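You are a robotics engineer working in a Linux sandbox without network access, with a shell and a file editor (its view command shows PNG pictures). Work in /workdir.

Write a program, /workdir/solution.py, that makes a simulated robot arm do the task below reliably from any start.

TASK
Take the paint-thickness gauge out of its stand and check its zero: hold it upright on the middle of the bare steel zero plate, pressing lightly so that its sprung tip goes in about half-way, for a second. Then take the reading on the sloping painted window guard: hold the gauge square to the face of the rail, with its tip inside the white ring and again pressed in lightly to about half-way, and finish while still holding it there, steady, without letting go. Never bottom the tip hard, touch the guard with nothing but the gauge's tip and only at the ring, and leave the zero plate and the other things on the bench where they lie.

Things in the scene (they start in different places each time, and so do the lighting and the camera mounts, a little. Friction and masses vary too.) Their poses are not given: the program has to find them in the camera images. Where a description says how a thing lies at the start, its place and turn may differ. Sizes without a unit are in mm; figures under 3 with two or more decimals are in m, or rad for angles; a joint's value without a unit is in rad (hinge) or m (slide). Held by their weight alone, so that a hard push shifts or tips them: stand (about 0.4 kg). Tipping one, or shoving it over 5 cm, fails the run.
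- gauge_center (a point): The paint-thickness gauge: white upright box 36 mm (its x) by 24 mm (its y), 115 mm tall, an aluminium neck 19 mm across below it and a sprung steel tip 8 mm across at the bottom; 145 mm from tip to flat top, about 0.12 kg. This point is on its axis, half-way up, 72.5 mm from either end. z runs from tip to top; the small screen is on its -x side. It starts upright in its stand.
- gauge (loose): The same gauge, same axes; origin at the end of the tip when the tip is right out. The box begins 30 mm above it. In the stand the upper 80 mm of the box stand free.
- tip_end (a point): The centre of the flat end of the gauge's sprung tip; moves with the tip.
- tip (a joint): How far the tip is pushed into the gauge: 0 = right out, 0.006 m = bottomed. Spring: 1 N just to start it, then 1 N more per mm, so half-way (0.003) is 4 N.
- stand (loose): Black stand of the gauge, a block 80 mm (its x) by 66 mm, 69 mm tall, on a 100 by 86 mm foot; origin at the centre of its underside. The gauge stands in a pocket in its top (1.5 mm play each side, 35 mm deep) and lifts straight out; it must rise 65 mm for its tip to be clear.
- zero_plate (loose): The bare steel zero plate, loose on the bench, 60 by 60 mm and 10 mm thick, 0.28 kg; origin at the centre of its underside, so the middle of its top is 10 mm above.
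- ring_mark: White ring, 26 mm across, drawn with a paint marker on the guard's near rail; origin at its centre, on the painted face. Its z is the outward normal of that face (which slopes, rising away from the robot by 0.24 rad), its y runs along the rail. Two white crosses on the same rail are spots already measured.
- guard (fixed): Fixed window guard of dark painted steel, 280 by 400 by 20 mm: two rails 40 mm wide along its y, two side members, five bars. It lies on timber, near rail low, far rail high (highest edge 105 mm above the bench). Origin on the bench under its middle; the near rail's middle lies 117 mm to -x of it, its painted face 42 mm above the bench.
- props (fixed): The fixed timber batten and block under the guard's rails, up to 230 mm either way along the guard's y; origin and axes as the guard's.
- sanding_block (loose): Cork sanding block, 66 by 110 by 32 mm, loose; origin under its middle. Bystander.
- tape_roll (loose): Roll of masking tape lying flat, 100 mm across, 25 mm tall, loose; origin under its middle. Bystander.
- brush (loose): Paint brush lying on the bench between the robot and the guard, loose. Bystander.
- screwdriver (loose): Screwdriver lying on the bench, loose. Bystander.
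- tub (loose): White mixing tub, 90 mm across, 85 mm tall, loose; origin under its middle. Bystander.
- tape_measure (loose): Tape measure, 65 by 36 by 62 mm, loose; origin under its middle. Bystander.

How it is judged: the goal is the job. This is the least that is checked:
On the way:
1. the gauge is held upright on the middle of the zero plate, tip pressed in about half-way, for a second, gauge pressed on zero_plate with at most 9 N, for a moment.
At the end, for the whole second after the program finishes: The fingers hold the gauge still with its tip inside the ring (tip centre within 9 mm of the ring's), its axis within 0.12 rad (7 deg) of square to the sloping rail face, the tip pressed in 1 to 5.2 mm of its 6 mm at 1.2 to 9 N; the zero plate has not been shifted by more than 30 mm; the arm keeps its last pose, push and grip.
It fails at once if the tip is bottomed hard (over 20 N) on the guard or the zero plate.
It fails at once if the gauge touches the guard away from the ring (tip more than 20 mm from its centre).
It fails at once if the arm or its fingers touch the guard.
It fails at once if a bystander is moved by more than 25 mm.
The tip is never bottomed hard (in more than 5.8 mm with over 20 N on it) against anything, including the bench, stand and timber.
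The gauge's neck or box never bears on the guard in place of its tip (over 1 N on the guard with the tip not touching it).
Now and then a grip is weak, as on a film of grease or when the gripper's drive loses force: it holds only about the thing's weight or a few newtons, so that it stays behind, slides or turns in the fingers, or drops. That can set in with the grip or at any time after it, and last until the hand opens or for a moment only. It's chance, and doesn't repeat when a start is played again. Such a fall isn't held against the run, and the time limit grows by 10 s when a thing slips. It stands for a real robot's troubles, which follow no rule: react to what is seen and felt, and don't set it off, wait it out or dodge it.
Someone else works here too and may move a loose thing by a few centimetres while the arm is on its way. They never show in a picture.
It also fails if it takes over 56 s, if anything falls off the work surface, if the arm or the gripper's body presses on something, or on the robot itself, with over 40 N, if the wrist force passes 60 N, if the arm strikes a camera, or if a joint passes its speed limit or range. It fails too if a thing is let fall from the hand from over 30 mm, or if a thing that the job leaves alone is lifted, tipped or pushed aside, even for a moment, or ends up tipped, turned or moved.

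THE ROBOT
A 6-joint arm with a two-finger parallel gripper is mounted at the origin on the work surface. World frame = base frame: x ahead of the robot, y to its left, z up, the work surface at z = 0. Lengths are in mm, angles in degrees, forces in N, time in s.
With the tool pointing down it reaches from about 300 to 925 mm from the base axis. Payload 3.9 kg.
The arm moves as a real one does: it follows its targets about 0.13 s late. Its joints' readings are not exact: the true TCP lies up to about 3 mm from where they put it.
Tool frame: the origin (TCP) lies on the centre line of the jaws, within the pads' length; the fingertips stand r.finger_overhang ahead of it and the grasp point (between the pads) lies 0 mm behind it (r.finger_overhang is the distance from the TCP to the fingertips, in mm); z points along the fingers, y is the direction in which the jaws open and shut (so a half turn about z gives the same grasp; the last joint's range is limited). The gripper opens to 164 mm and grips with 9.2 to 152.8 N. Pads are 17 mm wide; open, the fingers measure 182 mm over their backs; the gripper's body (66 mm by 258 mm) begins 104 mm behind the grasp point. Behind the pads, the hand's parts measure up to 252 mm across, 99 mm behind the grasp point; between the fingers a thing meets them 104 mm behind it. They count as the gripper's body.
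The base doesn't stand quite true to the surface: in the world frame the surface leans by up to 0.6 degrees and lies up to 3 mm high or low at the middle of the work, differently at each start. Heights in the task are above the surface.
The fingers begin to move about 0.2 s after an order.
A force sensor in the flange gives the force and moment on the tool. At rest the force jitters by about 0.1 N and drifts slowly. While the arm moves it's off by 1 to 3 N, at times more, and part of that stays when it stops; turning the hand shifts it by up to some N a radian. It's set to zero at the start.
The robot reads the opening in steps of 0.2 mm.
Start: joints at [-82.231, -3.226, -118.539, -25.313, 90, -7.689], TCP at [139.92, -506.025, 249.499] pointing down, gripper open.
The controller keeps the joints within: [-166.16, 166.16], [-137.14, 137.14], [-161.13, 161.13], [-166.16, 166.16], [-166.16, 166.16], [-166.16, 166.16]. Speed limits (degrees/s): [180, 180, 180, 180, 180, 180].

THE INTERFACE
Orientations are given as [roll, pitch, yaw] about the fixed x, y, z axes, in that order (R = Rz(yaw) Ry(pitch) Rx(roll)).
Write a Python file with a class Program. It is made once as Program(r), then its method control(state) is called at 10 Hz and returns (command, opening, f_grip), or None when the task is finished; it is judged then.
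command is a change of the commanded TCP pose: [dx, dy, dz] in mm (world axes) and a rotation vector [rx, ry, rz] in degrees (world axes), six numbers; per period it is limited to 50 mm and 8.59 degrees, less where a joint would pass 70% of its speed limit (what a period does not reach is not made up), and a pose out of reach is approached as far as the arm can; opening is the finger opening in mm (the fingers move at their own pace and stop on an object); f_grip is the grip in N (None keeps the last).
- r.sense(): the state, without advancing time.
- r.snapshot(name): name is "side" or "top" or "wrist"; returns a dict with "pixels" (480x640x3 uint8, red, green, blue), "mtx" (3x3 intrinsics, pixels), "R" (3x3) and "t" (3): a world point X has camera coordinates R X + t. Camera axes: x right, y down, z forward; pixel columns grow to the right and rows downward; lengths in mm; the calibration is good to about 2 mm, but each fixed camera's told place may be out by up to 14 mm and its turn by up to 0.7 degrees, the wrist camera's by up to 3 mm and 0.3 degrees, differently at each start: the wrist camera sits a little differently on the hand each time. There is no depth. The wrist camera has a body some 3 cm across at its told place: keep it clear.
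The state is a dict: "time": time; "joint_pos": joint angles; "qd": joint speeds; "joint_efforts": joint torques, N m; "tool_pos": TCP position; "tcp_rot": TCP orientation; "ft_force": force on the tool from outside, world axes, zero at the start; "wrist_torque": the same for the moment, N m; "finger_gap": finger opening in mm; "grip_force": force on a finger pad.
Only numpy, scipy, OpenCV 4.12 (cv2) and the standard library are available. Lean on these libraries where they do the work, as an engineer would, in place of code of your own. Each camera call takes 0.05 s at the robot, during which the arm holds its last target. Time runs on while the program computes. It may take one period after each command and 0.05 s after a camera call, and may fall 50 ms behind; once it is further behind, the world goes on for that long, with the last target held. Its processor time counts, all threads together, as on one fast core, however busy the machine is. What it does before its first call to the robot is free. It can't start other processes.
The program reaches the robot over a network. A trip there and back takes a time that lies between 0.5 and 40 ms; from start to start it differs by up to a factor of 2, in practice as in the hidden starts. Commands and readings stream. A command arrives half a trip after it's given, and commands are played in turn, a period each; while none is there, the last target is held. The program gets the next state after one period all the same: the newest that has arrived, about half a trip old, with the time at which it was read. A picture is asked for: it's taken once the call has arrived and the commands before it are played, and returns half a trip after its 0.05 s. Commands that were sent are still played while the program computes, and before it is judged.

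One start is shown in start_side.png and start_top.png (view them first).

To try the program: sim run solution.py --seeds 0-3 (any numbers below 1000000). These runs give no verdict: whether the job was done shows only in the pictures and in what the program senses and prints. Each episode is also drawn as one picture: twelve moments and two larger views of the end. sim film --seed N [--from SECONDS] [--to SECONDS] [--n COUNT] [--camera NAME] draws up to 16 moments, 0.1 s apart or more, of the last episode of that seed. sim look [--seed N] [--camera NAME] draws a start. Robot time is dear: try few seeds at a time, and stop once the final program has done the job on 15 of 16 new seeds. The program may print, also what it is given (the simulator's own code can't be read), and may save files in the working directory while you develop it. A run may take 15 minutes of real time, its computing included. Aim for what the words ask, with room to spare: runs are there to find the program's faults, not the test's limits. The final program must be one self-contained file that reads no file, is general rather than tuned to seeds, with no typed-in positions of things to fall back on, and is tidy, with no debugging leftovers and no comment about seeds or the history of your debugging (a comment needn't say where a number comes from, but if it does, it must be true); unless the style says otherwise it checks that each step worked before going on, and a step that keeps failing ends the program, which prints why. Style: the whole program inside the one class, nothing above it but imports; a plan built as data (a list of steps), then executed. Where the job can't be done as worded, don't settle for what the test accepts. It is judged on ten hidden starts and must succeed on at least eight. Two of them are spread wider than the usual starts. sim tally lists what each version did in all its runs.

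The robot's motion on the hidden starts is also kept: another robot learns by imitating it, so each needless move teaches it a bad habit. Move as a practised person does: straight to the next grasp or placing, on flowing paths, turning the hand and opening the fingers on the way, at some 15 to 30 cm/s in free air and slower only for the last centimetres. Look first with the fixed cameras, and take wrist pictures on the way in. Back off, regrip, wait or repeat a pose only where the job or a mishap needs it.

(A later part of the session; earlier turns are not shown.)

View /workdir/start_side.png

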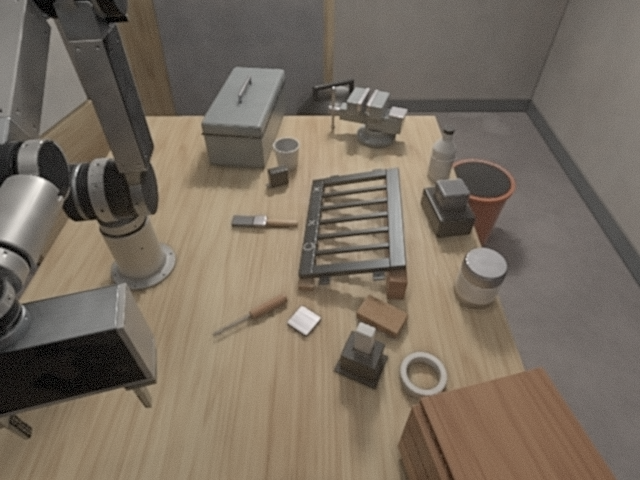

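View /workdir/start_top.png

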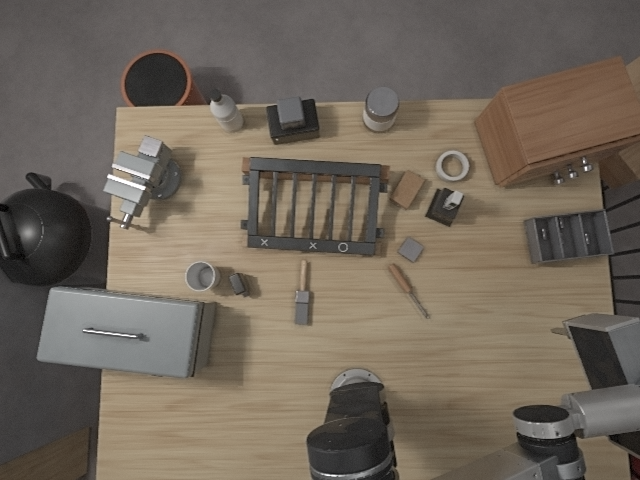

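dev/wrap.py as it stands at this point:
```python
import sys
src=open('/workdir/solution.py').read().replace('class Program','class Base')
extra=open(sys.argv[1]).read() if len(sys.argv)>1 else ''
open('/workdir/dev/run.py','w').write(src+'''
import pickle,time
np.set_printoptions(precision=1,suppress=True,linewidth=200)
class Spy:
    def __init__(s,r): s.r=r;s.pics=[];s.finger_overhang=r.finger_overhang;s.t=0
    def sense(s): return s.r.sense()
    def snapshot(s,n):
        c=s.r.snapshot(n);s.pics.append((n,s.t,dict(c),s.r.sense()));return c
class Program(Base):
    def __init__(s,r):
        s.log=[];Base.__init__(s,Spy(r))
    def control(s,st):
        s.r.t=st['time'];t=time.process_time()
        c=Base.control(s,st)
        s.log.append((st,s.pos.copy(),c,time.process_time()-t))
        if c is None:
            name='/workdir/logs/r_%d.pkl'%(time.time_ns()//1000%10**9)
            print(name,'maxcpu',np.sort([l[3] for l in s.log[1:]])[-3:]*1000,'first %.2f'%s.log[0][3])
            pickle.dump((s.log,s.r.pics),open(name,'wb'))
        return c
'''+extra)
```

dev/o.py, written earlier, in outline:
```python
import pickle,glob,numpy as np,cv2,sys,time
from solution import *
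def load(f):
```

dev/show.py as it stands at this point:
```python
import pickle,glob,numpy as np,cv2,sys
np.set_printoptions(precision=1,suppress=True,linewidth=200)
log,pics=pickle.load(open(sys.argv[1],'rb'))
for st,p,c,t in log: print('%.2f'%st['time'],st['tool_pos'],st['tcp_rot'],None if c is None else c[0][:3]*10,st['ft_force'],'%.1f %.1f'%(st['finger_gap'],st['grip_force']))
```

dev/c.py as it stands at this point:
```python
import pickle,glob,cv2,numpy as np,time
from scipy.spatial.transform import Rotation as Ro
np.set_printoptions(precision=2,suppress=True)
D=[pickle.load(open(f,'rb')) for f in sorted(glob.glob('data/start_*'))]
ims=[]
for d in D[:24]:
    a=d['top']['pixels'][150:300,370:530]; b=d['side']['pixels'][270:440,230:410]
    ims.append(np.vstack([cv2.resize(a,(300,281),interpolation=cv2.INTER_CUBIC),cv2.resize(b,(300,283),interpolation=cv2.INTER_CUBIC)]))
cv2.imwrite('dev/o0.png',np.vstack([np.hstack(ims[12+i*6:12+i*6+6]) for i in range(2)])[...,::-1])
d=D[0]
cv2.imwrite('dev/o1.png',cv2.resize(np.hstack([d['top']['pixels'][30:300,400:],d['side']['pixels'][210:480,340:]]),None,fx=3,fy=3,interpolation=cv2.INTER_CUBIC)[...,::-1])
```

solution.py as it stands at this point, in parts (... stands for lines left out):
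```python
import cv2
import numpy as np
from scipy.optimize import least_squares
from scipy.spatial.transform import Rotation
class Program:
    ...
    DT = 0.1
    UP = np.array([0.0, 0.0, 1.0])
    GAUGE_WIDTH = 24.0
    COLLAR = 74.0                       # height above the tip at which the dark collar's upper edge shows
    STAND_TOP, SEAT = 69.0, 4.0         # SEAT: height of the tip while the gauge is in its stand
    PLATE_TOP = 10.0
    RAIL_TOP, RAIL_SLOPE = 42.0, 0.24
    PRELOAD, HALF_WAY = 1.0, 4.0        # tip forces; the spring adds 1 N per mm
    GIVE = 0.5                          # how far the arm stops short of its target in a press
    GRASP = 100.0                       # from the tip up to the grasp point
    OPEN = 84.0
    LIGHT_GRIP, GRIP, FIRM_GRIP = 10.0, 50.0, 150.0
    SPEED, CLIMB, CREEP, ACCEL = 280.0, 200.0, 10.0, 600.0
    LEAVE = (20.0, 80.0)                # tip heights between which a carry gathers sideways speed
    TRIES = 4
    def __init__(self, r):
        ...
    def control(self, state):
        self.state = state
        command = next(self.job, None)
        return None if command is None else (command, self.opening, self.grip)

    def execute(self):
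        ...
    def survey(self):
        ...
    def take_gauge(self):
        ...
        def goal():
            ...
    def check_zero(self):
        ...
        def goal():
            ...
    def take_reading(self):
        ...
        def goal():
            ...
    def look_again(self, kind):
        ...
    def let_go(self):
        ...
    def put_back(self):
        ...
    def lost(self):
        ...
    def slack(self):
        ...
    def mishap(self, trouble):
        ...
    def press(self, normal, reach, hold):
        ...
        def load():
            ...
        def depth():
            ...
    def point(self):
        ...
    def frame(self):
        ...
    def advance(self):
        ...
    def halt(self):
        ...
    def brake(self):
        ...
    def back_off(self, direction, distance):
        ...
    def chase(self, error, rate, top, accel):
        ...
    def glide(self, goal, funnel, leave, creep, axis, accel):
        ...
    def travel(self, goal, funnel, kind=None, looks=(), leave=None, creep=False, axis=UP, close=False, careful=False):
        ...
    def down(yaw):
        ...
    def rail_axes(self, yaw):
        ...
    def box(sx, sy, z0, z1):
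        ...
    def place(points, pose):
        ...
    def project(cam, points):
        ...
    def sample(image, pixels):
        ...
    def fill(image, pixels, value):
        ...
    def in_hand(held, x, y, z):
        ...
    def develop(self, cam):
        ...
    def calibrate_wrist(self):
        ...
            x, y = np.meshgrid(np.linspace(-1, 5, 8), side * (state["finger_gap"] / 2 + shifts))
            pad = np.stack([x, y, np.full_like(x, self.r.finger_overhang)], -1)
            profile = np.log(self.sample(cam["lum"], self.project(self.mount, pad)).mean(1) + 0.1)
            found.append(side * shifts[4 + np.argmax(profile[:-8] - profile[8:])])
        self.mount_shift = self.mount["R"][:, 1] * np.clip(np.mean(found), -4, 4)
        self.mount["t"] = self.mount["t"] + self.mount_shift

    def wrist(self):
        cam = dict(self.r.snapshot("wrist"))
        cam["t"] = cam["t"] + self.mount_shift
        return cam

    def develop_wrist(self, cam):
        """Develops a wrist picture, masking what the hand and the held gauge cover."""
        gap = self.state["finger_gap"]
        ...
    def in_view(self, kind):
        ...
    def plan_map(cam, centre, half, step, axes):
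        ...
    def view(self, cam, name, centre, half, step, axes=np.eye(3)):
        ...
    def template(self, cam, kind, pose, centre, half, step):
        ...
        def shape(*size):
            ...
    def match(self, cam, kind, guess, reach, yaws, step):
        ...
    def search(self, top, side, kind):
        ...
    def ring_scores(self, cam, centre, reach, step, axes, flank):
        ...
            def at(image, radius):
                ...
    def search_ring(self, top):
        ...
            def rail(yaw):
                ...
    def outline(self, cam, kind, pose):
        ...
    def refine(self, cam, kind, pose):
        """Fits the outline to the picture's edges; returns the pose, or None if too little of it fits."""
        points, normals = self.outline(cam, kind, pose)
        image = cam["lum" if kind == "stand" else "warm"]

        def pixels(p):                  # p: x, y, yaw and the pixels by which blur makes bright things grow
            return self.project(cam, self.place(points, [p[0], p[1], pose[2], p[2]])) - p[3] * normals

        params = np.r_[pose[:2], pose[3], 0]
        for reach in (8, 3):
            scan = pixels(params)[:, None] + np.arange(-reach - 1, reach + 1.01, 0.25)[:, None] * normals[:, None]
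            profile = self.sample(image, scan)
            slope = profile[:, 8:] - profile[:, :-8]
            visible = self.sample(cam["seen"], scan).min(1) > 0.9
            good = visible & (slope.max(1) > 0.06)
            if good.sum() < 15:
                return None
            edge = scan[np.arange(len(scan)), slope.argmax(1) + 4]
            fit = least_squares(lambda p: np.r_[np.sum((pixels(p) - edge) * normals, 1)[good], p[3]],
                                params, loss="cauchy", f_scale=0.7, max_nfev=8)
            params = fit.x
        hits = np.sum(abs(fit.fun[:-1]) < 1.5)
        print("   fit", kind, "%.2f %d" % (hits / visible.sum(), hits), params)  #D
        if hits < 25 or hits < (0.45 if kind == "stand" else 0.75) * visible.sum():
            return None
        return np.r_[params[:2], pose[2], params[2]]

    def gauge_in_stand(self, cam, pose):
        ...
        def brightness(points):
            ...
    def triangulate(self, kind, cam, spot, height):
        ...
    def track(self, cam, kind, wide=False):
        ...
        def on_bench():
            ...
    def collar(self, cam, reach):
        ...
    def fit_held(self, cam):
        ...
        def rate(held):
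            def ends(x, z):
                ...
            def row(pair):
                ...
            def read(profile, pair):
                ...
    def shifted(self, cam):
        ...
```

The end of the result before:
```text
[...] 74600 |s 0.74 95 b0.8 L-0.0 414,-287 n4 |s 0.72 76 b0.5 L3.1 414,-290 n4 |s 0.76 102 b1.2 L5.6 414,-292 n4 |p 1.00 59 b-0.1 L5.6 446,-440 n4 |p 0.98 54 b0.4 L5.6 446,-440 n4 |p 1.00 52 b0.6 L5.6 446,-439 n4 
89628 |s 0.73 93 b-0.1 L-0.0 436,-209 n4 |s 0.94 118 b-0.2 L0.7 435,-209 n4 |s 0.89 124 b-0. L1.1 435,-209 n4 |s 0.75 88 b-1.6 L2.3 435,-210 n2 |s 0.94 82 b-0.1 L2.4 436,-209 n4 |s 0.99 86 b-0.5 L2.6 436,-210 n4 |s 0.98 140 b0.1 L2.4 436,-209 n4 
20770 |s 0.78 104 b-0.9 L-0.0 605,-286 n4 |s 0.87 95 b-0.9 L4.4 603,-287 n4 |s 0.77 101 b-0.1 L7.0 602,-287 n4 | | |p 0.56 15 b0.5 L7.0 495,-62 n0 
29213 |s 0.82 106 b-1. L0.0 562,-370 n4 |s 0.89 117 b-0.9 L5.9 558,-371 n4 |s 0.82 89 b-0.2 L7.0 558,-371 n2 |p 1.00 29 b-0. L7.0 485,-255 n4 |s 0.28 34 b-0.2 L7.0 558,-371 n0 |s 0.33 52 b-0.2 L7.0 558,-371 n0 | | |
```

```bash
cd /workdir; python3 - <<'E'
s=open('solution.py').read()
def rep(a,b,n=1):
    global s
    assert s.count(a)>=1,a
    s=s.replace(a,b)
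rep("for reach in (8, 3):","for reach in (8, 5, 3):")
rep('''        self.state = state
''','''        moved = np.subtract(state["tool_pos"], self.state["tool_pos"])
        self.motion = moved / max(state["time"] - self.state["time"], self.DT)
        self.state = state
''')
rep('''    def wrist(self):
''','''    def wrist(self):
        """A wrist picture, its pose corrected for the mount and for the hand's travel during the exposure."""
''')
rep('cam["t"] = cam["t"] + self.mount_shift\n','cam["t"] = cam["t"] + self.mount_shift + cam["R"] @ self.motion * self.PICTURE_AGE\n')
rep("    UP = np","    PICTURE_AGE = 0.006\n    UP = np")
open('solution.py','w').write(s)
E
mv logs/* old/; python3 dev/wrap.py; sim run dev/run.py --seeds 15,17-27 > out2.txt; grep -v "drawn\|printed\|  held\|  fit\|np.float\|  ring 0\|  stand 0\|  plate 0" out2.txt | cut -c1-150; grep "  held" out2.txt | awk '{print $2}' | sort -n | sed -n '1,3p;$p'
```

```text
seed 15: ran (15.55 s, 0.28 s of it while the program computed)
  peaks (forces smoothed over 0.04 s; joint_speed as a share of its limit): {'wrist_N': 3.79, 'joint_speed': 0.22}
     collar 2.058434094346056 0.32928037643432617
     contact after 6.5 [ 0.3  0.3  0.7 -0.2 -0.3 -0.1  0.1  0.8]
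     force [3.  3.3 3.6 3.2 3.7 3.8 4.2 4.2 4.3 4.1 4.2 3.9 4.5 4. ] depth 3.5
     contact after 8.2 [ 0.1  0.1  0.1  0.  -0.4 -0.1  0.2 -0.   0.6]
     force [2.6 3.4 3.8 4.  4.  3.7 3.8 3.8] depth 2.8
    Holding the gauge on the ring.
    /workdir/logs/r_947976938.pkl maxcpu [59.8 60.5 74.8] first 0.28
seed 17: ran (16.18 s, 0.24 s of it while the program computed)
  peaks (forces smoothed over 0.04 s; joint_speed as a share of its limit): {'wrist_N': 4.43, 'joint_speed': 0.33}
     collar 0.5175377293685262 0.4292141795158386
     contact after 5.7 [ 0.1 -0.1 -0.3 -0.3  0.1  1.3  1.5]
     force [3.7 4.1 4.3 4.4 4.5 4.4 4.8 4.6 4.5 5.  5.2 4.6 4.5 4.  4.  3.7 3.2 3.2 3.2 2.8 3.  3.1 2.6 2.8 3.4 3.5 3.8 4.2 4.4 4.8 4.8 4.6 4.9 4.6 5.
     contact after 5.2 [ 0.8  0.5  0.  -0.2 -0.1  0.1]
     force [2.7 3.7 3.9 3.8 3.9 3.8 3.9] depth 3.0
    Holding the gauge on the ring.
    /workdir/logs/r_941742133.pkl maxcpu [60.7 61.5 65.1] first 0.26
seed 18: ran (16.6 s, 0.24 s of it while the program computed)
  peaks (forces smoothed over 0.04 s; joint_speed as a share of its limit): {'wrist_N': 3.97, 'joint_speed': 0.44}
     collar 3.907757403179474 0.5359551310539246
     contact after 7.3 [-0.3 -0.  -0.  -0.1  0.5  0.3  0.   0. ]
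     force [2.9 3.1 3.8 3.9 4.1 3.9 4.1 3.8 3.9 4.1 4.3 3.8 4.2 4.3 4.1] depth 3.0
     contact after 7.3 [ 0.1 -0.1  0.2  0.  -0.4 -0.5 -0.   0.   0.7]
     force [2.6 3.2 3.7 3.6 3.8 3.7 3.8 3.6] depth 3.0
    Holding the gauge on the ring.
    /workdir/logs/r_951673897.pkl maxcpu [64.3 64.5 71.5] first 0.24
seed 19: ran (14.38 s, 0.26 s of it while the program computed)
  peaks (forces smoothed over 0.04 s; joint_speed as a share of its limit): {'wrist_N': 4.08, 'joint_speed': 0.27}
     collar 3.141032517554828 0.5354675054550171
     contact after 4.2 [-0.1 -0.1  0.1  0.5  0.8]
     force [2.7 3.  3.6 3.4 3.6 3.8 4.  4.2 4.2 4.  4.1 4.1 4.1 4.3 4.2] depth 3.5
     contact after 5.3 [ 0.  -0.  -0.1  0.3  0.   0.2]
     force [2.9 3.4 3.6 3.5 3.8 3.9 3.7] depth 3.0
    Holding the gauge on the ring.
    /workdir/logs/r_947673909.pkl maxcpu [59.7 63.1 66.6] first 0.26
seed 20: ran (15.11 s, 0.23 s of it while the program computed)
  peaks (forces smoothed over 0.04 s; joint_speed as a share of its limit): {'wrist_N': 3.72, 'joint_speed': 0.2}
     collar 1.0667433524131305 0.3589822053909302
     contact after 5.4 [-0.1 -0.1 -0.3  0.1  0.2  0.4 -0.5]
     force [2.8 2.9 3.8 3.9 4.  3.9 4.  3.9 3.7 3.9 4.  3.9 4.1 4.  3.8] depth 3.3
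     contact after 6.9 [-0.5  0.5  0.1 -0.  -0.1  0.4  0.  -0.1  1.4]
     force [3.1 3.5 3.7 4.1 4.2 4.1] depth 3.2
    Holding the gauge on the ring.
    /workdir/logs/r_964391181.pkl maxcpu [59.  64.8 69.5] first 0.24
seed 21: ran (14.76 s, 0.27 s of it while the program computed)
  peaks (forces smoothed over 0.04 s; joint_speed as a share of its limit): {'wrist_N': 3.68, 'joint_speed': 0.23}
     collar -0.005160341774213533 0.3968469202518463
     contact after 8.0 [-0.2 -0.5 -0.1  0.  -0.3  0.1 -0.   0.3 -0.7  0.7]
     force [2.9 3.1 3.7 3.8 3.6 3.8 3.8 3.8 3.9 3.7 3.9 4.1 3.6 4. ] depth 3.0
     contact after 9.7 [-0.2 -0.4 -0.  -0.1  0.1  0.2 -0.1  0.2 -0.2 -0.5 -0.3]
     force [2.5 3.5 4.  4.2 3.9 4.1 4.3 4.2] depth 3.0
    Holding the gauge on the ring.
    /workdir/logs/r_968883824.pkl maxcpu [58.3 59.3 66.4] first 0.28
seed 22: ran (19.79 s, 0.27 s of it while the program computed)
  peaks (forces smoothed over 0.04 s; joint_speed as a share of its limit): {'wrist_N': 4.17, 'joint_speed': 0.31}
     collar -9.734328464512638 0.4193562865257263
       now held [ -1.8 103.8  -1.2]
    4.1 s, take_gauge: gauge slips in the stand
     put back at [-5.8 -3.4  9.2] [-1.3 -1.6 -1.4 -1.1 -1.3 -0.4 -1.1 -1.1 -1.3 -0.8]
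     collar -6.84466741071533 0.40362581610679626
       now held [  0.9 101.    0.8]
    8.6 s, check_zero: gauge shifted
     contact after 17.3 [ 0.3 -0.2  0.1 -0.3 -0.1 -0.2  0.1  0.6  0.5  0.1  0.7  0.1  0.   0.2 -0.  -0.1  0.  -0.3  0.3  1.5]
     force [3.  3.3 3.7 3.5 3.6 3.6 3.5 3.6 3.7 3.5 3.7 4.  3.5 3.3] depth 2.8
     contact after 15.2 [-0.3 -0.3 -0.4 -0.5 -0.5 -0.3 -0.4 -0.1  0.3  0.1 -0.2 -0.5  0.   0.  -0.  -0.7]
     force [2.2 2.9 3.5 4.  3.6 3.7 3.5 3.8] depth 2.8
    Holding the gauge on the ring.
    /workdir/logs/r_976937108.pkl maxcpu [59.2 59.4 62.8] first 0.25
seed 23: ran (14.82 s, 0.25 s of it while the program computed)
  peaks (forces smoothed over 0.04 s; joint_speed as a share of its limit): {'wrist_N': 3.92, 'joint_speed': 0.2}
     collar 0.028989293560330618 0.3355236053466797
     contact after 6.0 [ 0.   0.  -0.  -0.1  0.3 -0.1  1. ]
     force [2.5 3.  3.3 3.8 3.8 3.6 3.8 3.5 3.9 3.8 3.8 3.6 3.7 3.7 3.6] depth 3.0
     contact after 8.0 [-0.2  0.1 -0.   0.2 -0.1 -0.3 -0.   0.   0.1  0.8]
     force [2.8 3.2 3.3 3.6 3.8 4.1 4.3] depth 3.4
    Holding the gauge on the ring.
    /workdir/logs/r_973322681.pkl maxcpu [61.9 64.3 66.3] first 0.25
seed 24: ran (16.82 s, 0.34 s of it while the program computed)
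  peaks (forces smoothed over 0.04 s; joint_speed as a share of its limit): {'wrist_N': 4.2, 'joint_speed': 0.22}
     collar -0.9941425018749537 0.49507755041122437
    3.9 s, take_gauge: gauge slips in the stand
     put back at [0. 0. 2.] []
     collar -1.6922292711297702 0.5005484819412231
     contact after 5.1 [-0.2  0.1  0.  -0.   0.1  1.4]
     force [2.9 3.5 3.9 4.1 4.1 4.3 4.2 4.2 4.1 4.4 4.4 4.4 4.4 4.4] depth 3.2
     contact after 1.4 [-0.1  0.1  0.2]
     force [3.2 3.8 4.2 4.3 4.2 4.2] depth 3.2
    Holding the gauge on the ring.
    /workdir/logs/r_991537339.pkl maxcpu [63.5 64.9 82.3] first 0.24
seed 25: ran (17.65 s, 0.21 s of it while the program computed)
  peaks (forces smoothed over 0.04 s; joint_speed as a share of its limit): {'wrist_N': 4.08, 'joint_speed': 0.24}
     collar -8.262602266263423 0.3646811544895172
       now held [  0.4 101.8   1. ]
    5.2 s, check_zero: gauge shifted
     contact after 17.5 [-0.5 -0.1 -0.1 -0.   0.1  0.3  0.8  0.4  0.5 -0.  -0.2  0.1 -0.   0.2 -0.1  0.   0.3 -0.1 -0.1]
     force [2.7 3.3 3.8 3.7 4.  4.1 4.1 4.3 4.2 4.3 4.2 4.1 4.2 4. ] depth 3.0
     contact after 17.4 [ 0.1  0.2  0.4 -0.2 -0.4  0.   0.3  0.2  0.4 -0.   0.2 -0.1  0.1 -0.1  0.1  0.1 -0.1  0.1]
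     force [2.7 3.8 3.6 3.7 3.8 3.7 3.8] depth 3.0
    Holding the gauge on the ring.
    /workdir/logs/r_997309656.pkl maxcpu [66.9 70.3 76.8] first 0.24
seed 26: ran (15.3 s, 0.23 s of it while the program computed)
  peaks (forces smoothed over 0.04 s; joint_speed as a share of its limit): {'wrist_N': 4.53, 'joint_speed': 0.23}
     collar -1.5355051136094886 0.39754557609558105
     contact after 5.7 [-0.2  0.2  0.4 -0.1 -0.1 -0.1  0.1 -0.1]
     force [2.8 3.3 3.8 3.7 3.6 3.4 3.8 3.7 3.8 3.7 3.9 3.9 3.4 3.6] depth 2.8
     contact after 9.2 [-0.5 -0.7 -0.5 -0.8 -0.6  0.1  0.2  0.6 -0.3 -0.1 -0.1]
     force [2.7 3.4 3.7 3.8 3.9 3.7 3.7] depth 2.8
    Holding the gauge on the ring.
    /workdir/logs/r_2046867.pkl maxcpu [61.1 61.4 61.5] first 0.23
seed 27: ran (18.6 s, 0.34 s of it while the program computed)
  peaks (forces smoothed over 0.04 s; joint_speed as a share of its limit): {'wrist_N': 3.65, 'joint_speed': 0.23}
     collar -4.773790387898139 0.5043553113937378
       now held [ -1.9 102.   -0.5]
    4.2 s, take_gauge: gauge slips in the stand
     put back at [-3.9 -2.   9.9] [-1.1 -1.5 -0.8 -0.3 -0.8 -0.5 -0.2 -0.7 -0.7 -0.  -0.4]
     collar 1.0870075287750582 0.41267654299736023
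     contact after 6.1 [ 0.3 -0.6  0.3 -0.2 -0.1  0.5  0.1  0.1]
     force [2.8 3.6 3.6 3.7 3.8 3.9 3.7 4.  3.9 3.6 3.9 3.8 4.  3.8] depth 2.9
     contact after 6.5 [-0.2  0.2  0.2 -0.2  0.2 -0.2 -0.3 -0.2]
     force [2.7 3.1 3.8 4.  3.7 4.2 3.8 4. ] depth 2.9
    Holding the gauge on the ring.
    /workdir/logs/r_3451230.pkl maxcpu [65.7 66.1 67. ] first 0.24
12 run
-4.05
-1.81
-1.39
1.52
```

```bash
cd /workdir; cat > dev/k.py <<'E'
import sys;sys.path.insert(0,'dev')
from o import *
rows=[]
for f in ('976937108','997309656','3451230','991537339','951673897'):
    P,log,pics=load(f'logs/r_{f}.pkl')
    pp=[p for p in pics[3:] if p[3]['finger_gap']<25]
    rows.append(np.hstack([cv2.resize(p[2]['pixels'][215:300,260:355],None,fx=3,fy=3,interpolation=cv2.INTER_CUBIC) for p in pp[:5]+pp[-1:]]))
cv2.imwrite('dev/o0.png',np.vstack(rows)[...,::-1])
E
python3 dev/k.py; python3 dev/show.py logs/r_991537339.pkl | sed -n '30,58p;125,150p' | cut -c1-120; awk '/^seed 24: /,/^seed 25: /' out2.txt; python3 dev/show.py logs/r_941742133.pkl | sed -n '62,108p' | cut -c1-120
```

View /workdir/dev/o0.png

```text
3.43 [ 597.4 -306.7  108.4] [-180.    -0.    -8.5] [0. 0. 0.] [ 0.6 -2.6 -0.3] 61.8 0.0
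3.53 [ 597.5 -306.8  107.7] [180.   -0.1  -8.5] [0. 0. 0.] [ 0.9 -2.8 -0. ] 47.1 0.0
3.63 [ 597.5 -306.9  107.7] [180.   -0.1  -8.5] [0. 0. 0.] [ 0.5 -2.2  0.3] 32.1 0.0
3.73 [ 597.5 -306.9  107.6] [180.   -0.1  -8.5] [ 0.  0. 20.] [ 0.3 -2.3  0.7] 23.7 49.9
3.89 [ 597.5 -306.9  107.6] [180.   -0.1  -8.5] [0. 0. 0.] [ 0.4 -1.9  1.4] 23.9 15.8
3.99 [ 597.  -306.6  107.6] [-180.     0.    -8.5] [0. 0. 0.] [ 1.  -2.6 -0.3] 23.9 8.1
4.09 [ 596.6 -306.3  107.8] [-180.     0.1   -8.5] [0. 0. 0.] [ 1.  -2.5 -0.8] 23.9 8.1
4.19 [ 596.7 -306.3  108.1] [-180.     0.1   -8.5] [0. 0. 0.] [ 0.3 -2.6 -1. ] 23.9 8.1
4.40 [ 597.1 -306.6  109. ] [-180.    -0.    -8.5] [0. 0. 0.] [ 0.1 -2.5 -0.7] 23.9 8.1
4.50 [ 597.2 -306.7  109. ] [-180.    -0.    -8.5] [0. 0. 0.] [ 0.4 -2.8 -0.8] 23.9 8.1
4.72 [ 597.3 -306.8  109.3] [180.   -0.   -8.5] [0. 0. 0.] [ 0.4 -2.6 -1.1] 23.9 8.1
4.82 [ 597.3 -306.8  109.3] [180.   -0.   -8.5] [0. 0. 0.] [ 0.3 -2.9 -0.8] 23.9 8.1
4.92 [ 597.4 -306.8  109.4] [180.   -0.   -8.5] [0. 0. 0.] [ 0.4 -2.5 -0. ] 32.1 0.0
5.02 [ 597.4 -306.8  109.4] [180.   -0.   -8.5] [  0.   0. -20.] [ 0.3 -2.3  0.3] 46.2 0.0
5.17 [ 597.4 -306.9  109.4] [180.   -0.   -8.5] [ -1.4 -12.9   8. ] [ 0.6 -2.3 -0.1] 69.7 0.0
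5.28 [ 597.7 -307.3  109.3] [180.   -0.1  -8.5] [0. 0. 0.] [ 0.7 -2.2 -0. ] 81.6 0.0
5.38 [ 597.4 -307.9  108.8] [180.   -0.1  -8.3] [0. 0. 0.] [ 0.6 -2.8  0. ] 83.8 0.0
5.47 [ 597.2 -308.1  108.5] [180.   -0.1  -8.2] [0. 0. 0.] [ 0.6 -2.3 -0.3] 75.9 0.0
5.58 [ 597.1 -308.2  108.3] [180.   -0.   -8.2] [0. 0. 0.] [ 0.8 -2.5 -0.4] 61.8 0.0
5.67 [ 597.1 -308.1  108.1] [180.   -0.   -8.2] [0. 0. 0.] [ 0.7 -2.4 -0.4] 47.1 0.0
5.78 [ 597.  -308.2  108.1] [180.   -0.   -8.2] [0. 0. 0.] [ 0.8 -2.6  0. ] 32.1 0.0
5.88 [ 597.  -308.1  108. ] [180.   -0.   -8.2] [ 0.  0. 20.] [ 0.7 -2.4 -0.3] 23.7 49.8
6.03 [ 597.1 -308.2  108.1] [180.   -0.   -8.2] [ 0.  0. 48.] [ 0.7 -2.6 -1.1] 23.7 49.8
6.13 [ 596.8 -308.   108.9] [-180.     0.1   -8.2] [ 0.   0.  87.2] [ 0.4 -3.  -2.4] 23.7 49.8
6.23 [ 596.8 -308.   113.2] [-180.     0.1   -8.2] [  0.    0.  142.1] [ 0.6 -2.6 -2.3] 23.7 49.8
6.39 [ 597.2 -308.2  123.7] [180.   -0.   -8.2] [  0.   0. 160.] [ 0.9 -2.4 -3.1] 23.7 49.8
6.49 [ 596.9 -308.1  134.1] [-180.     0.    -8.2] [  0.   0. 160.] [ 0.3 -2.6 -2.1] 23.7 49.8
6.59 [ 597.2 -308.2  149.1] [180.   -0.   -8.1] [  0.   0. 160.] [ 0.9 -2.8 -2.4] 23.7 49.8
6.69 [ 597.3 -308.4  165. ] [180.   -0.   -8.2] [ -5.5  59.5 100. ] [ 0.8 -2.4 -1.6] 23.7 49.8
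14.00 [378.  348.5 174.4] [-180.   -13.9   -0. ] [ 14.1  -0.9 -57.2] [ 0.6 -2.3 -0.3] 23.7 49.8
14.10 [380.8 346.2 165.6] [180.  -13.9  -0. ] [  8.4   0.  -34.3] [ 0.5 -2.9 -1.2] 23.7 49.8
14.20 [382.5 345.2 158.7] [180.  -13.8  -0. ] [  5.    0.  -20.6] [ 0.9 -2.5 -1.5] 23.7 49.8
14.30 [383.5 344.9 154.3] [180.  -13.8   0. ] [  3.    0.  -12.4] [ 1.1 -1.9 -1.7] 23.7 49.8
14.40 [384.1 344.6 151.6] [180.  -13.8   0. ] [ 2.4  0.  -9.7] [ 1.2 -1.7 -1. ] 23.7 49.8
14.50 [384.6 344.5 149.9] [180.  -13.8  -0. ] [ 2.4  0.  -9.7] [ 0.8 -2.5 -1.3] 23.7 49.8
14.60 [384.8 344.4 148.7] [180.  -13.8  -0. ] [ 2.4  0.  -9.7] [ 0.9 -2.6 -1.1] 23.7 49.8
14.70 [385.1 344.3 147.6] [-180.   -13.8   -0. ] [ 2.4  0.  -9.7] [ 0.8 -2.5 -1. ] 23.7 49.8
14.80 [385.4 344.4 146.7] [-180.   -13.8   -0. ] [ 2.1  0.  -8.4] [-0.  -2.7  0.6] 23.7 49.8
14.90 [385.7 344.4 145.8] [-180.   -13.8   -0. ] [0. 0. 0.] [ 0.  -2.8  1.8] 23.7 49.8
15.00 [385.8 344.4 145. ] [-180.   -13.8   -0. ] [0. 0. 0.] [-0.3 -2.7  2.4] 23.7 49.8
15.10 [385.9 344.4 144.7] [-180.   -13.8   -0. ] [0. 0. 0.] [ 0.2 -2.6  3. ] 23.7 49.8
15.20 [385.9 344.4 144.7] [-180.   -13.8   -0. ] [0. 0. 0.] [ 0.1 -2.6  3. ] 23.7 49.8
15.30 [385.9 344.4 144.6] [-180.   -13.8   -0. ] [0. 0. 0.] [ 0.3 -2.3  3. ] 23.7 49.8
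15.40 [386.  344.4 144.6] [-180.   -13.8   -0. ] None [ 0.4 -2.   3. ] 23.7 49.8
seed 24: ran (16.82 s, 0.34 s of it while the program computed)
  peaks (forces smoothed over 0.04 s; joint_speed as a share of its limit): {'wrist_N': 4.2, 'joint_speed': 0.22}
  printed:
    [np.float32(0.64), np.float32(0.16), np.float32(0.08)]
    stand 0.78 [ 584. -286.    0.    0.]
    plate 0.84 [573. -35.   0.  60.]
    ring 0.64 [395. 360.  42.   0.]
       fit stand 0.78 73 [ 598.5 -306.3   -7.5   -0.7]
       fit stand 0.78 86 [ 597.  -306.1   -7.9    0.3]
       fit stand 0.57 62 [ 597.1 -306.7   -8.5   -1. ]
     collar -0.9941425018749537 0.49507755041122437
    3.9 s, take_gauge: gauge slips in the stand
       held -0.86 0.52 [  4.5 107.2   2.2]
       held -0.92 0.50 [  3.4 102.    2.5]
     put back at [0. 0. 2.] []
       fit stand 0.79 78 [ 597.  -308.    -8.1   -1.6]
     collar -1.6922292711297702 0.5005484819412231
       held 0.11 0.42 [ -0.1 105.2   0.2]
       held 0.64 0.25 [ -0.8 110.    0.5]
       held 0.71 0.24 [  0.1 106.5   1. ]
       fit plate 1.00 70 [588.9 -55.2  61.3  -0.7]
       held 0.76 0.22 [  0.8 105.8   1.5]
       fit plate 1.00 50 [588.3 -53.9  61.1  -0.5]
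       held 0.71 0.24 [  0.8 105.8   1.5]
       fit plate 1.00 53 [588.2 -53.   61.2  -0.7]
     contact after 5.1 [-0.2  0.1  0.  -0.   0.1  1.4]
     force [2.9 3.5 3.9 4.1 4.1 4.3 4.2 4.2 4.1 4.4 4.4 4.4 4.4 4.4] depth 3.2
       held 0.81 0.21 [  0.9 105.    1.5]
       held 0.78 0.23 [  0.7 106.5   1.5]
       held 0.57 0.27 [  2.6 101.5   2. ]
       held 0.48 0.25 [ 2.4 99.2  1.8]
       ring 0.81 [411.5 344.   46. ]
       held 0.47 0.29 [  2.6 101.5   2. ]
       ring 0.81 [411.  344.1  45.6]
       held 0.50 0.28 [  2.5 102.2   2. ]
       ring 0.62 [410.8 344.6  45.3]
     contact after 1.4 [-0.1  0.1  0.2]
     force [3.2 3.8 4.2 4.3 4.2 4.2] depth 3.2
       held 0.49 0.27 [  2.8 102.2   2.2]
    Holding the gauge on the ring.
    /workdir/logs/r_991537339.pkl maxcpu [63.5 64.9 82.3] first 0.24
seed 25: ran (17.65 s, 0.21 s of it while the program computed)
6.95 [ 575.3 -169.   109.8] [180.   -0.1  -3. ] [  0.   0. -10.] [-2.  -1.9  1.1] 23.7 50.0
7.05 [ 575.3 -169.   108.9] [180.   -0.1  -3. ] [ 0.   0.  -1.9] [-2.2 -1.7  1.9] 23.7 50.0
7.15 [ 575.3 -169.   108. ] [180.   -0.1  -3. ] [0. 0. 0.] [-2.5 -1.5  3.3] 23.7 50.0
7.25 [ 575.2 -169.   107.5] [180.   -0.1  -3. ] [0. 0. 0.] [-2.5 -1.8  3.7] 23.7 50.0
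7.35 [ 575.2 -169.   107.4] [180.   -0.1  -3. ] [0. 0. 0.] [-2.  -1.7  3.9] 23.7 50.0
7.45 [ 575.2 -169.   107.3] [180.   -0.1  -3. ] [0. 0. 0.] [-2.1 -1.6  4. ] 23.7 50.0
7.55 [ 575.2 -169.   107.2] [180.   -0.1  -3. ] [0. 0. 0.] [-1.8 -1.9  4.1] 23.7 50.0
7.65 [ 575.2 -169.   107.3] [180.   -0.1  -3. ] [0. 0. 0.] [-2.  -1.8  4. ] 23.7 50.0
7.75 [ 575.2 -169.   107.2] [180.   -0.1  -3. ] [0. 0. 0.] [-2.  -2.2  4.5] 23.7 50.0
7.85 [ 575.1 -169.   107.2] [180.   -0.1  -3. ] [0.  0.  7.2] [-1.8 -2.2  4.2] 23.7 50.0
7.95 [ 575.2 -169.   107.2] [180.   -0.1  -3. ] [0. 0. 0.] [-1.5 -1.9  4.1] 23.7 50.0
8.05 [ 575.  -168.9  107.1] [180.   -0.1  -3. ] [0. 0. 0.] [-1.1 -2.4  4.6] 23.7 50.0
8.15 [ 574.9 -168.9  107.1] [180.  -0.  -3.] [0. 0. 0.] [-0.9 -2.6  4.9] 23.7 50.0
8.25 [ 574.8 -168.8  107.2] [180.  -0.  -3.] [0.  0.  9.4] [-1.1 -2.5  4.3] 23.7 50.0
8.35 [ 574.6 -168.8  107.3] [-180.   -0.   -3.] [0. 0. 0.] [-1.  -2.5  4.2] 23.7 50.0
8.45 [ 574.4 -168.7  107.8] [-180.    0.   -3.] [0. 0. 0.] [-1.6 -2.3  3.7] 23.7 50.0
8.55 [ 574.5 -168.7  108.1] [-180.   -0.   -3.] [0. 0. 0.] [-1.3 -2.1  3.6] 23.7 50.0
8.65 [ 574.6 -168.7  108.3] [-180.   -0.   -3.] [0. 0. 0.] [-2.  -1.5  3.3] 23.7 50.0
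8.75 [ 574.6 -168.8  108.4] [-180.   -0.   -3.] [0. 0. 0.] [-2.4 -1.3  2.8] 23.7 50.0
8.85 [ 574.7 -168.8  108.5] [180.  -0.  -3.] [0. 0. 0.] [-2.5 -1.4  2.8] 23.7 50.0
8.95 [ 574.8 -168.9  108.5] [180.  -0.  -3.] [0. 0. 0.] [-2.8 -1.4  2.9] 23.7 50.0
9.05 [ 574.8 -168.9  108.6] [180.  -0.  -3.] [ 0.   0.  -9.7] [-2.5 -1.6  2.5] 23.7 50.0
9.15 [ 574.9 -168.9  108.6] [180.  -0.  -3.] [0. 0. 0.] [-2.6 -1.7  2.7] 23.7 50.0
9.25 [ 575.1 -169.   108.8] [180.   -0.1  -3. ] [0. 0. 0.] [-2.5 -1.4  2.7] 23.7 50.0
9.35 [ 575.4 -169.1  108.7] [180.   -0.1  -3. ] [0. 0. 0.] [-2.5 -1.9  2.2] 23.7 50.0
9.45 [ 575.4 -169.1  108.5] [180.   -0.1  -3. ] [  0.   0. -12.] [-2.9 -1.4  2.4] 23.7 50.0
9.55 [ 575.6 -169.2  108.4] [180.   -0.1  -3. ] [0. 0. 0.] [-2.9 -1.5  3. ] 23.7 50.0
9.65 [ 575.6 -169.2  107.6] [180.   -0.1  -3. ] [0. 0. 0.] [-2.6 -2.1  3.1] 23.7 50.0
9.75 [ 575.5 -169.2  107.2] [180.   -0.1  -3. ] [0. 0. 0.] [-2.1 -2.2  3.4] 23.7 50.0
9.85 [ 575.4 -169.1  107. ] [180.   -0.1  -3. ] [0. 0. 0.] [-1.9 -2.4  3.8] 23.7 50.0
9.95 [ 575.4 -169.1  107. ] [180.   -0.1  -3. ] [0. 0. 0.] [-1.9 -3.   4. ] 23.7 50.0
10.05 [ 575.3 -169.1  106.9] [180.   -0.1  -3. ] [0. 0. 0.] [-1.2 -3.   4.5] 23.7 50.0
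10.15 [ 575.3 -169.1  106.8] [180.   -0.1  -3. ] [0. 0. 0.] [-1.3 -2.7  4.4] 23.7 50.0
10.25 [ 575.2 -169.   106.8] [180.   -0.1  -3. ] [0.  0.  6.9] [-1.  -2.7  4.3] 23.7 50.0
10.35 [ 575.2 -169.1  106.8] [180.   -0.1  -3. ] [0. 0. 0.] [-1.6 -2.7  4.5] 23.7 50.0
10.45 [ 575.1 -169.   106.7] [180.   -0.1  -3. ] [0. 0. 0.] [-1.  -2.6  4.2] 23.7 50.0
10.55 [ 574.8 -168.8  106.5] [-180.   -0.   -3.] [0. 0. 0.] [-0.9 -3.1  4.7] 23.7 50.0
10.65 [ 574.8 -168.8  106.6] [-180.   -0.   -3.] [0.  0.  9.7] [-1.  -3.   4.5] 23.7 50.0
10.75 [ 574.7 -168.8  106.8] [-180.   -0.   -3.] [0. 0. 0.] [-1.  -2.8  4.3] 23.7 50.0
10.85 [ 574.4 -168.7  107.2] [-180.    0.   -3.] [ 0.  0. 20.] [-1.3 -2.9  3.7] 23.7 50.0
11.01 [ 574.4 -168.7  107.8] [-180.    0.   -3.] [ 0.  0. 48.] [-1.6 -2.3  2.7] 23.7 50.0
11.11 [ 574.4 -168.7  109.4] [-180.    0.   -3.] [ 0.   0.  87.2] [-1.3 -2.1  1. ] 23.7 50.0
11.21 [ 574.1 -168.5  113.2] [-180.     0.1   -3. ] [ -8.7  20.5 142.1] [-2.4 -1.5 -2.6] 23.7 50.0
11.31 [ 574.1 -168.5  121.2] [-180.     0.1   -3. ] [-40.8  80.  200. ] [-1.2 -2.3 -3.1] 23.7 50.0
11.41 [ 573.4 -166.7  134.2] [180.   -0.1  -3. ] [-79.4 139.4 193. ] [-0.8 -4.1 -2.7] 23.7 50.0
11.51 [ 570.6 -160.4  152.3] [180.   -0.5  -3. ] [-108.6  198.3  152.4] [-1.  -3.  -0.9] 23.7 50.0
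11.68 [ 563.3 -145.3  177.7] [179.9  -1.8  -3. ] [-116.3  255.9  112.3] [-1.2 -5.6 -1.6] 23.7 50.0
```

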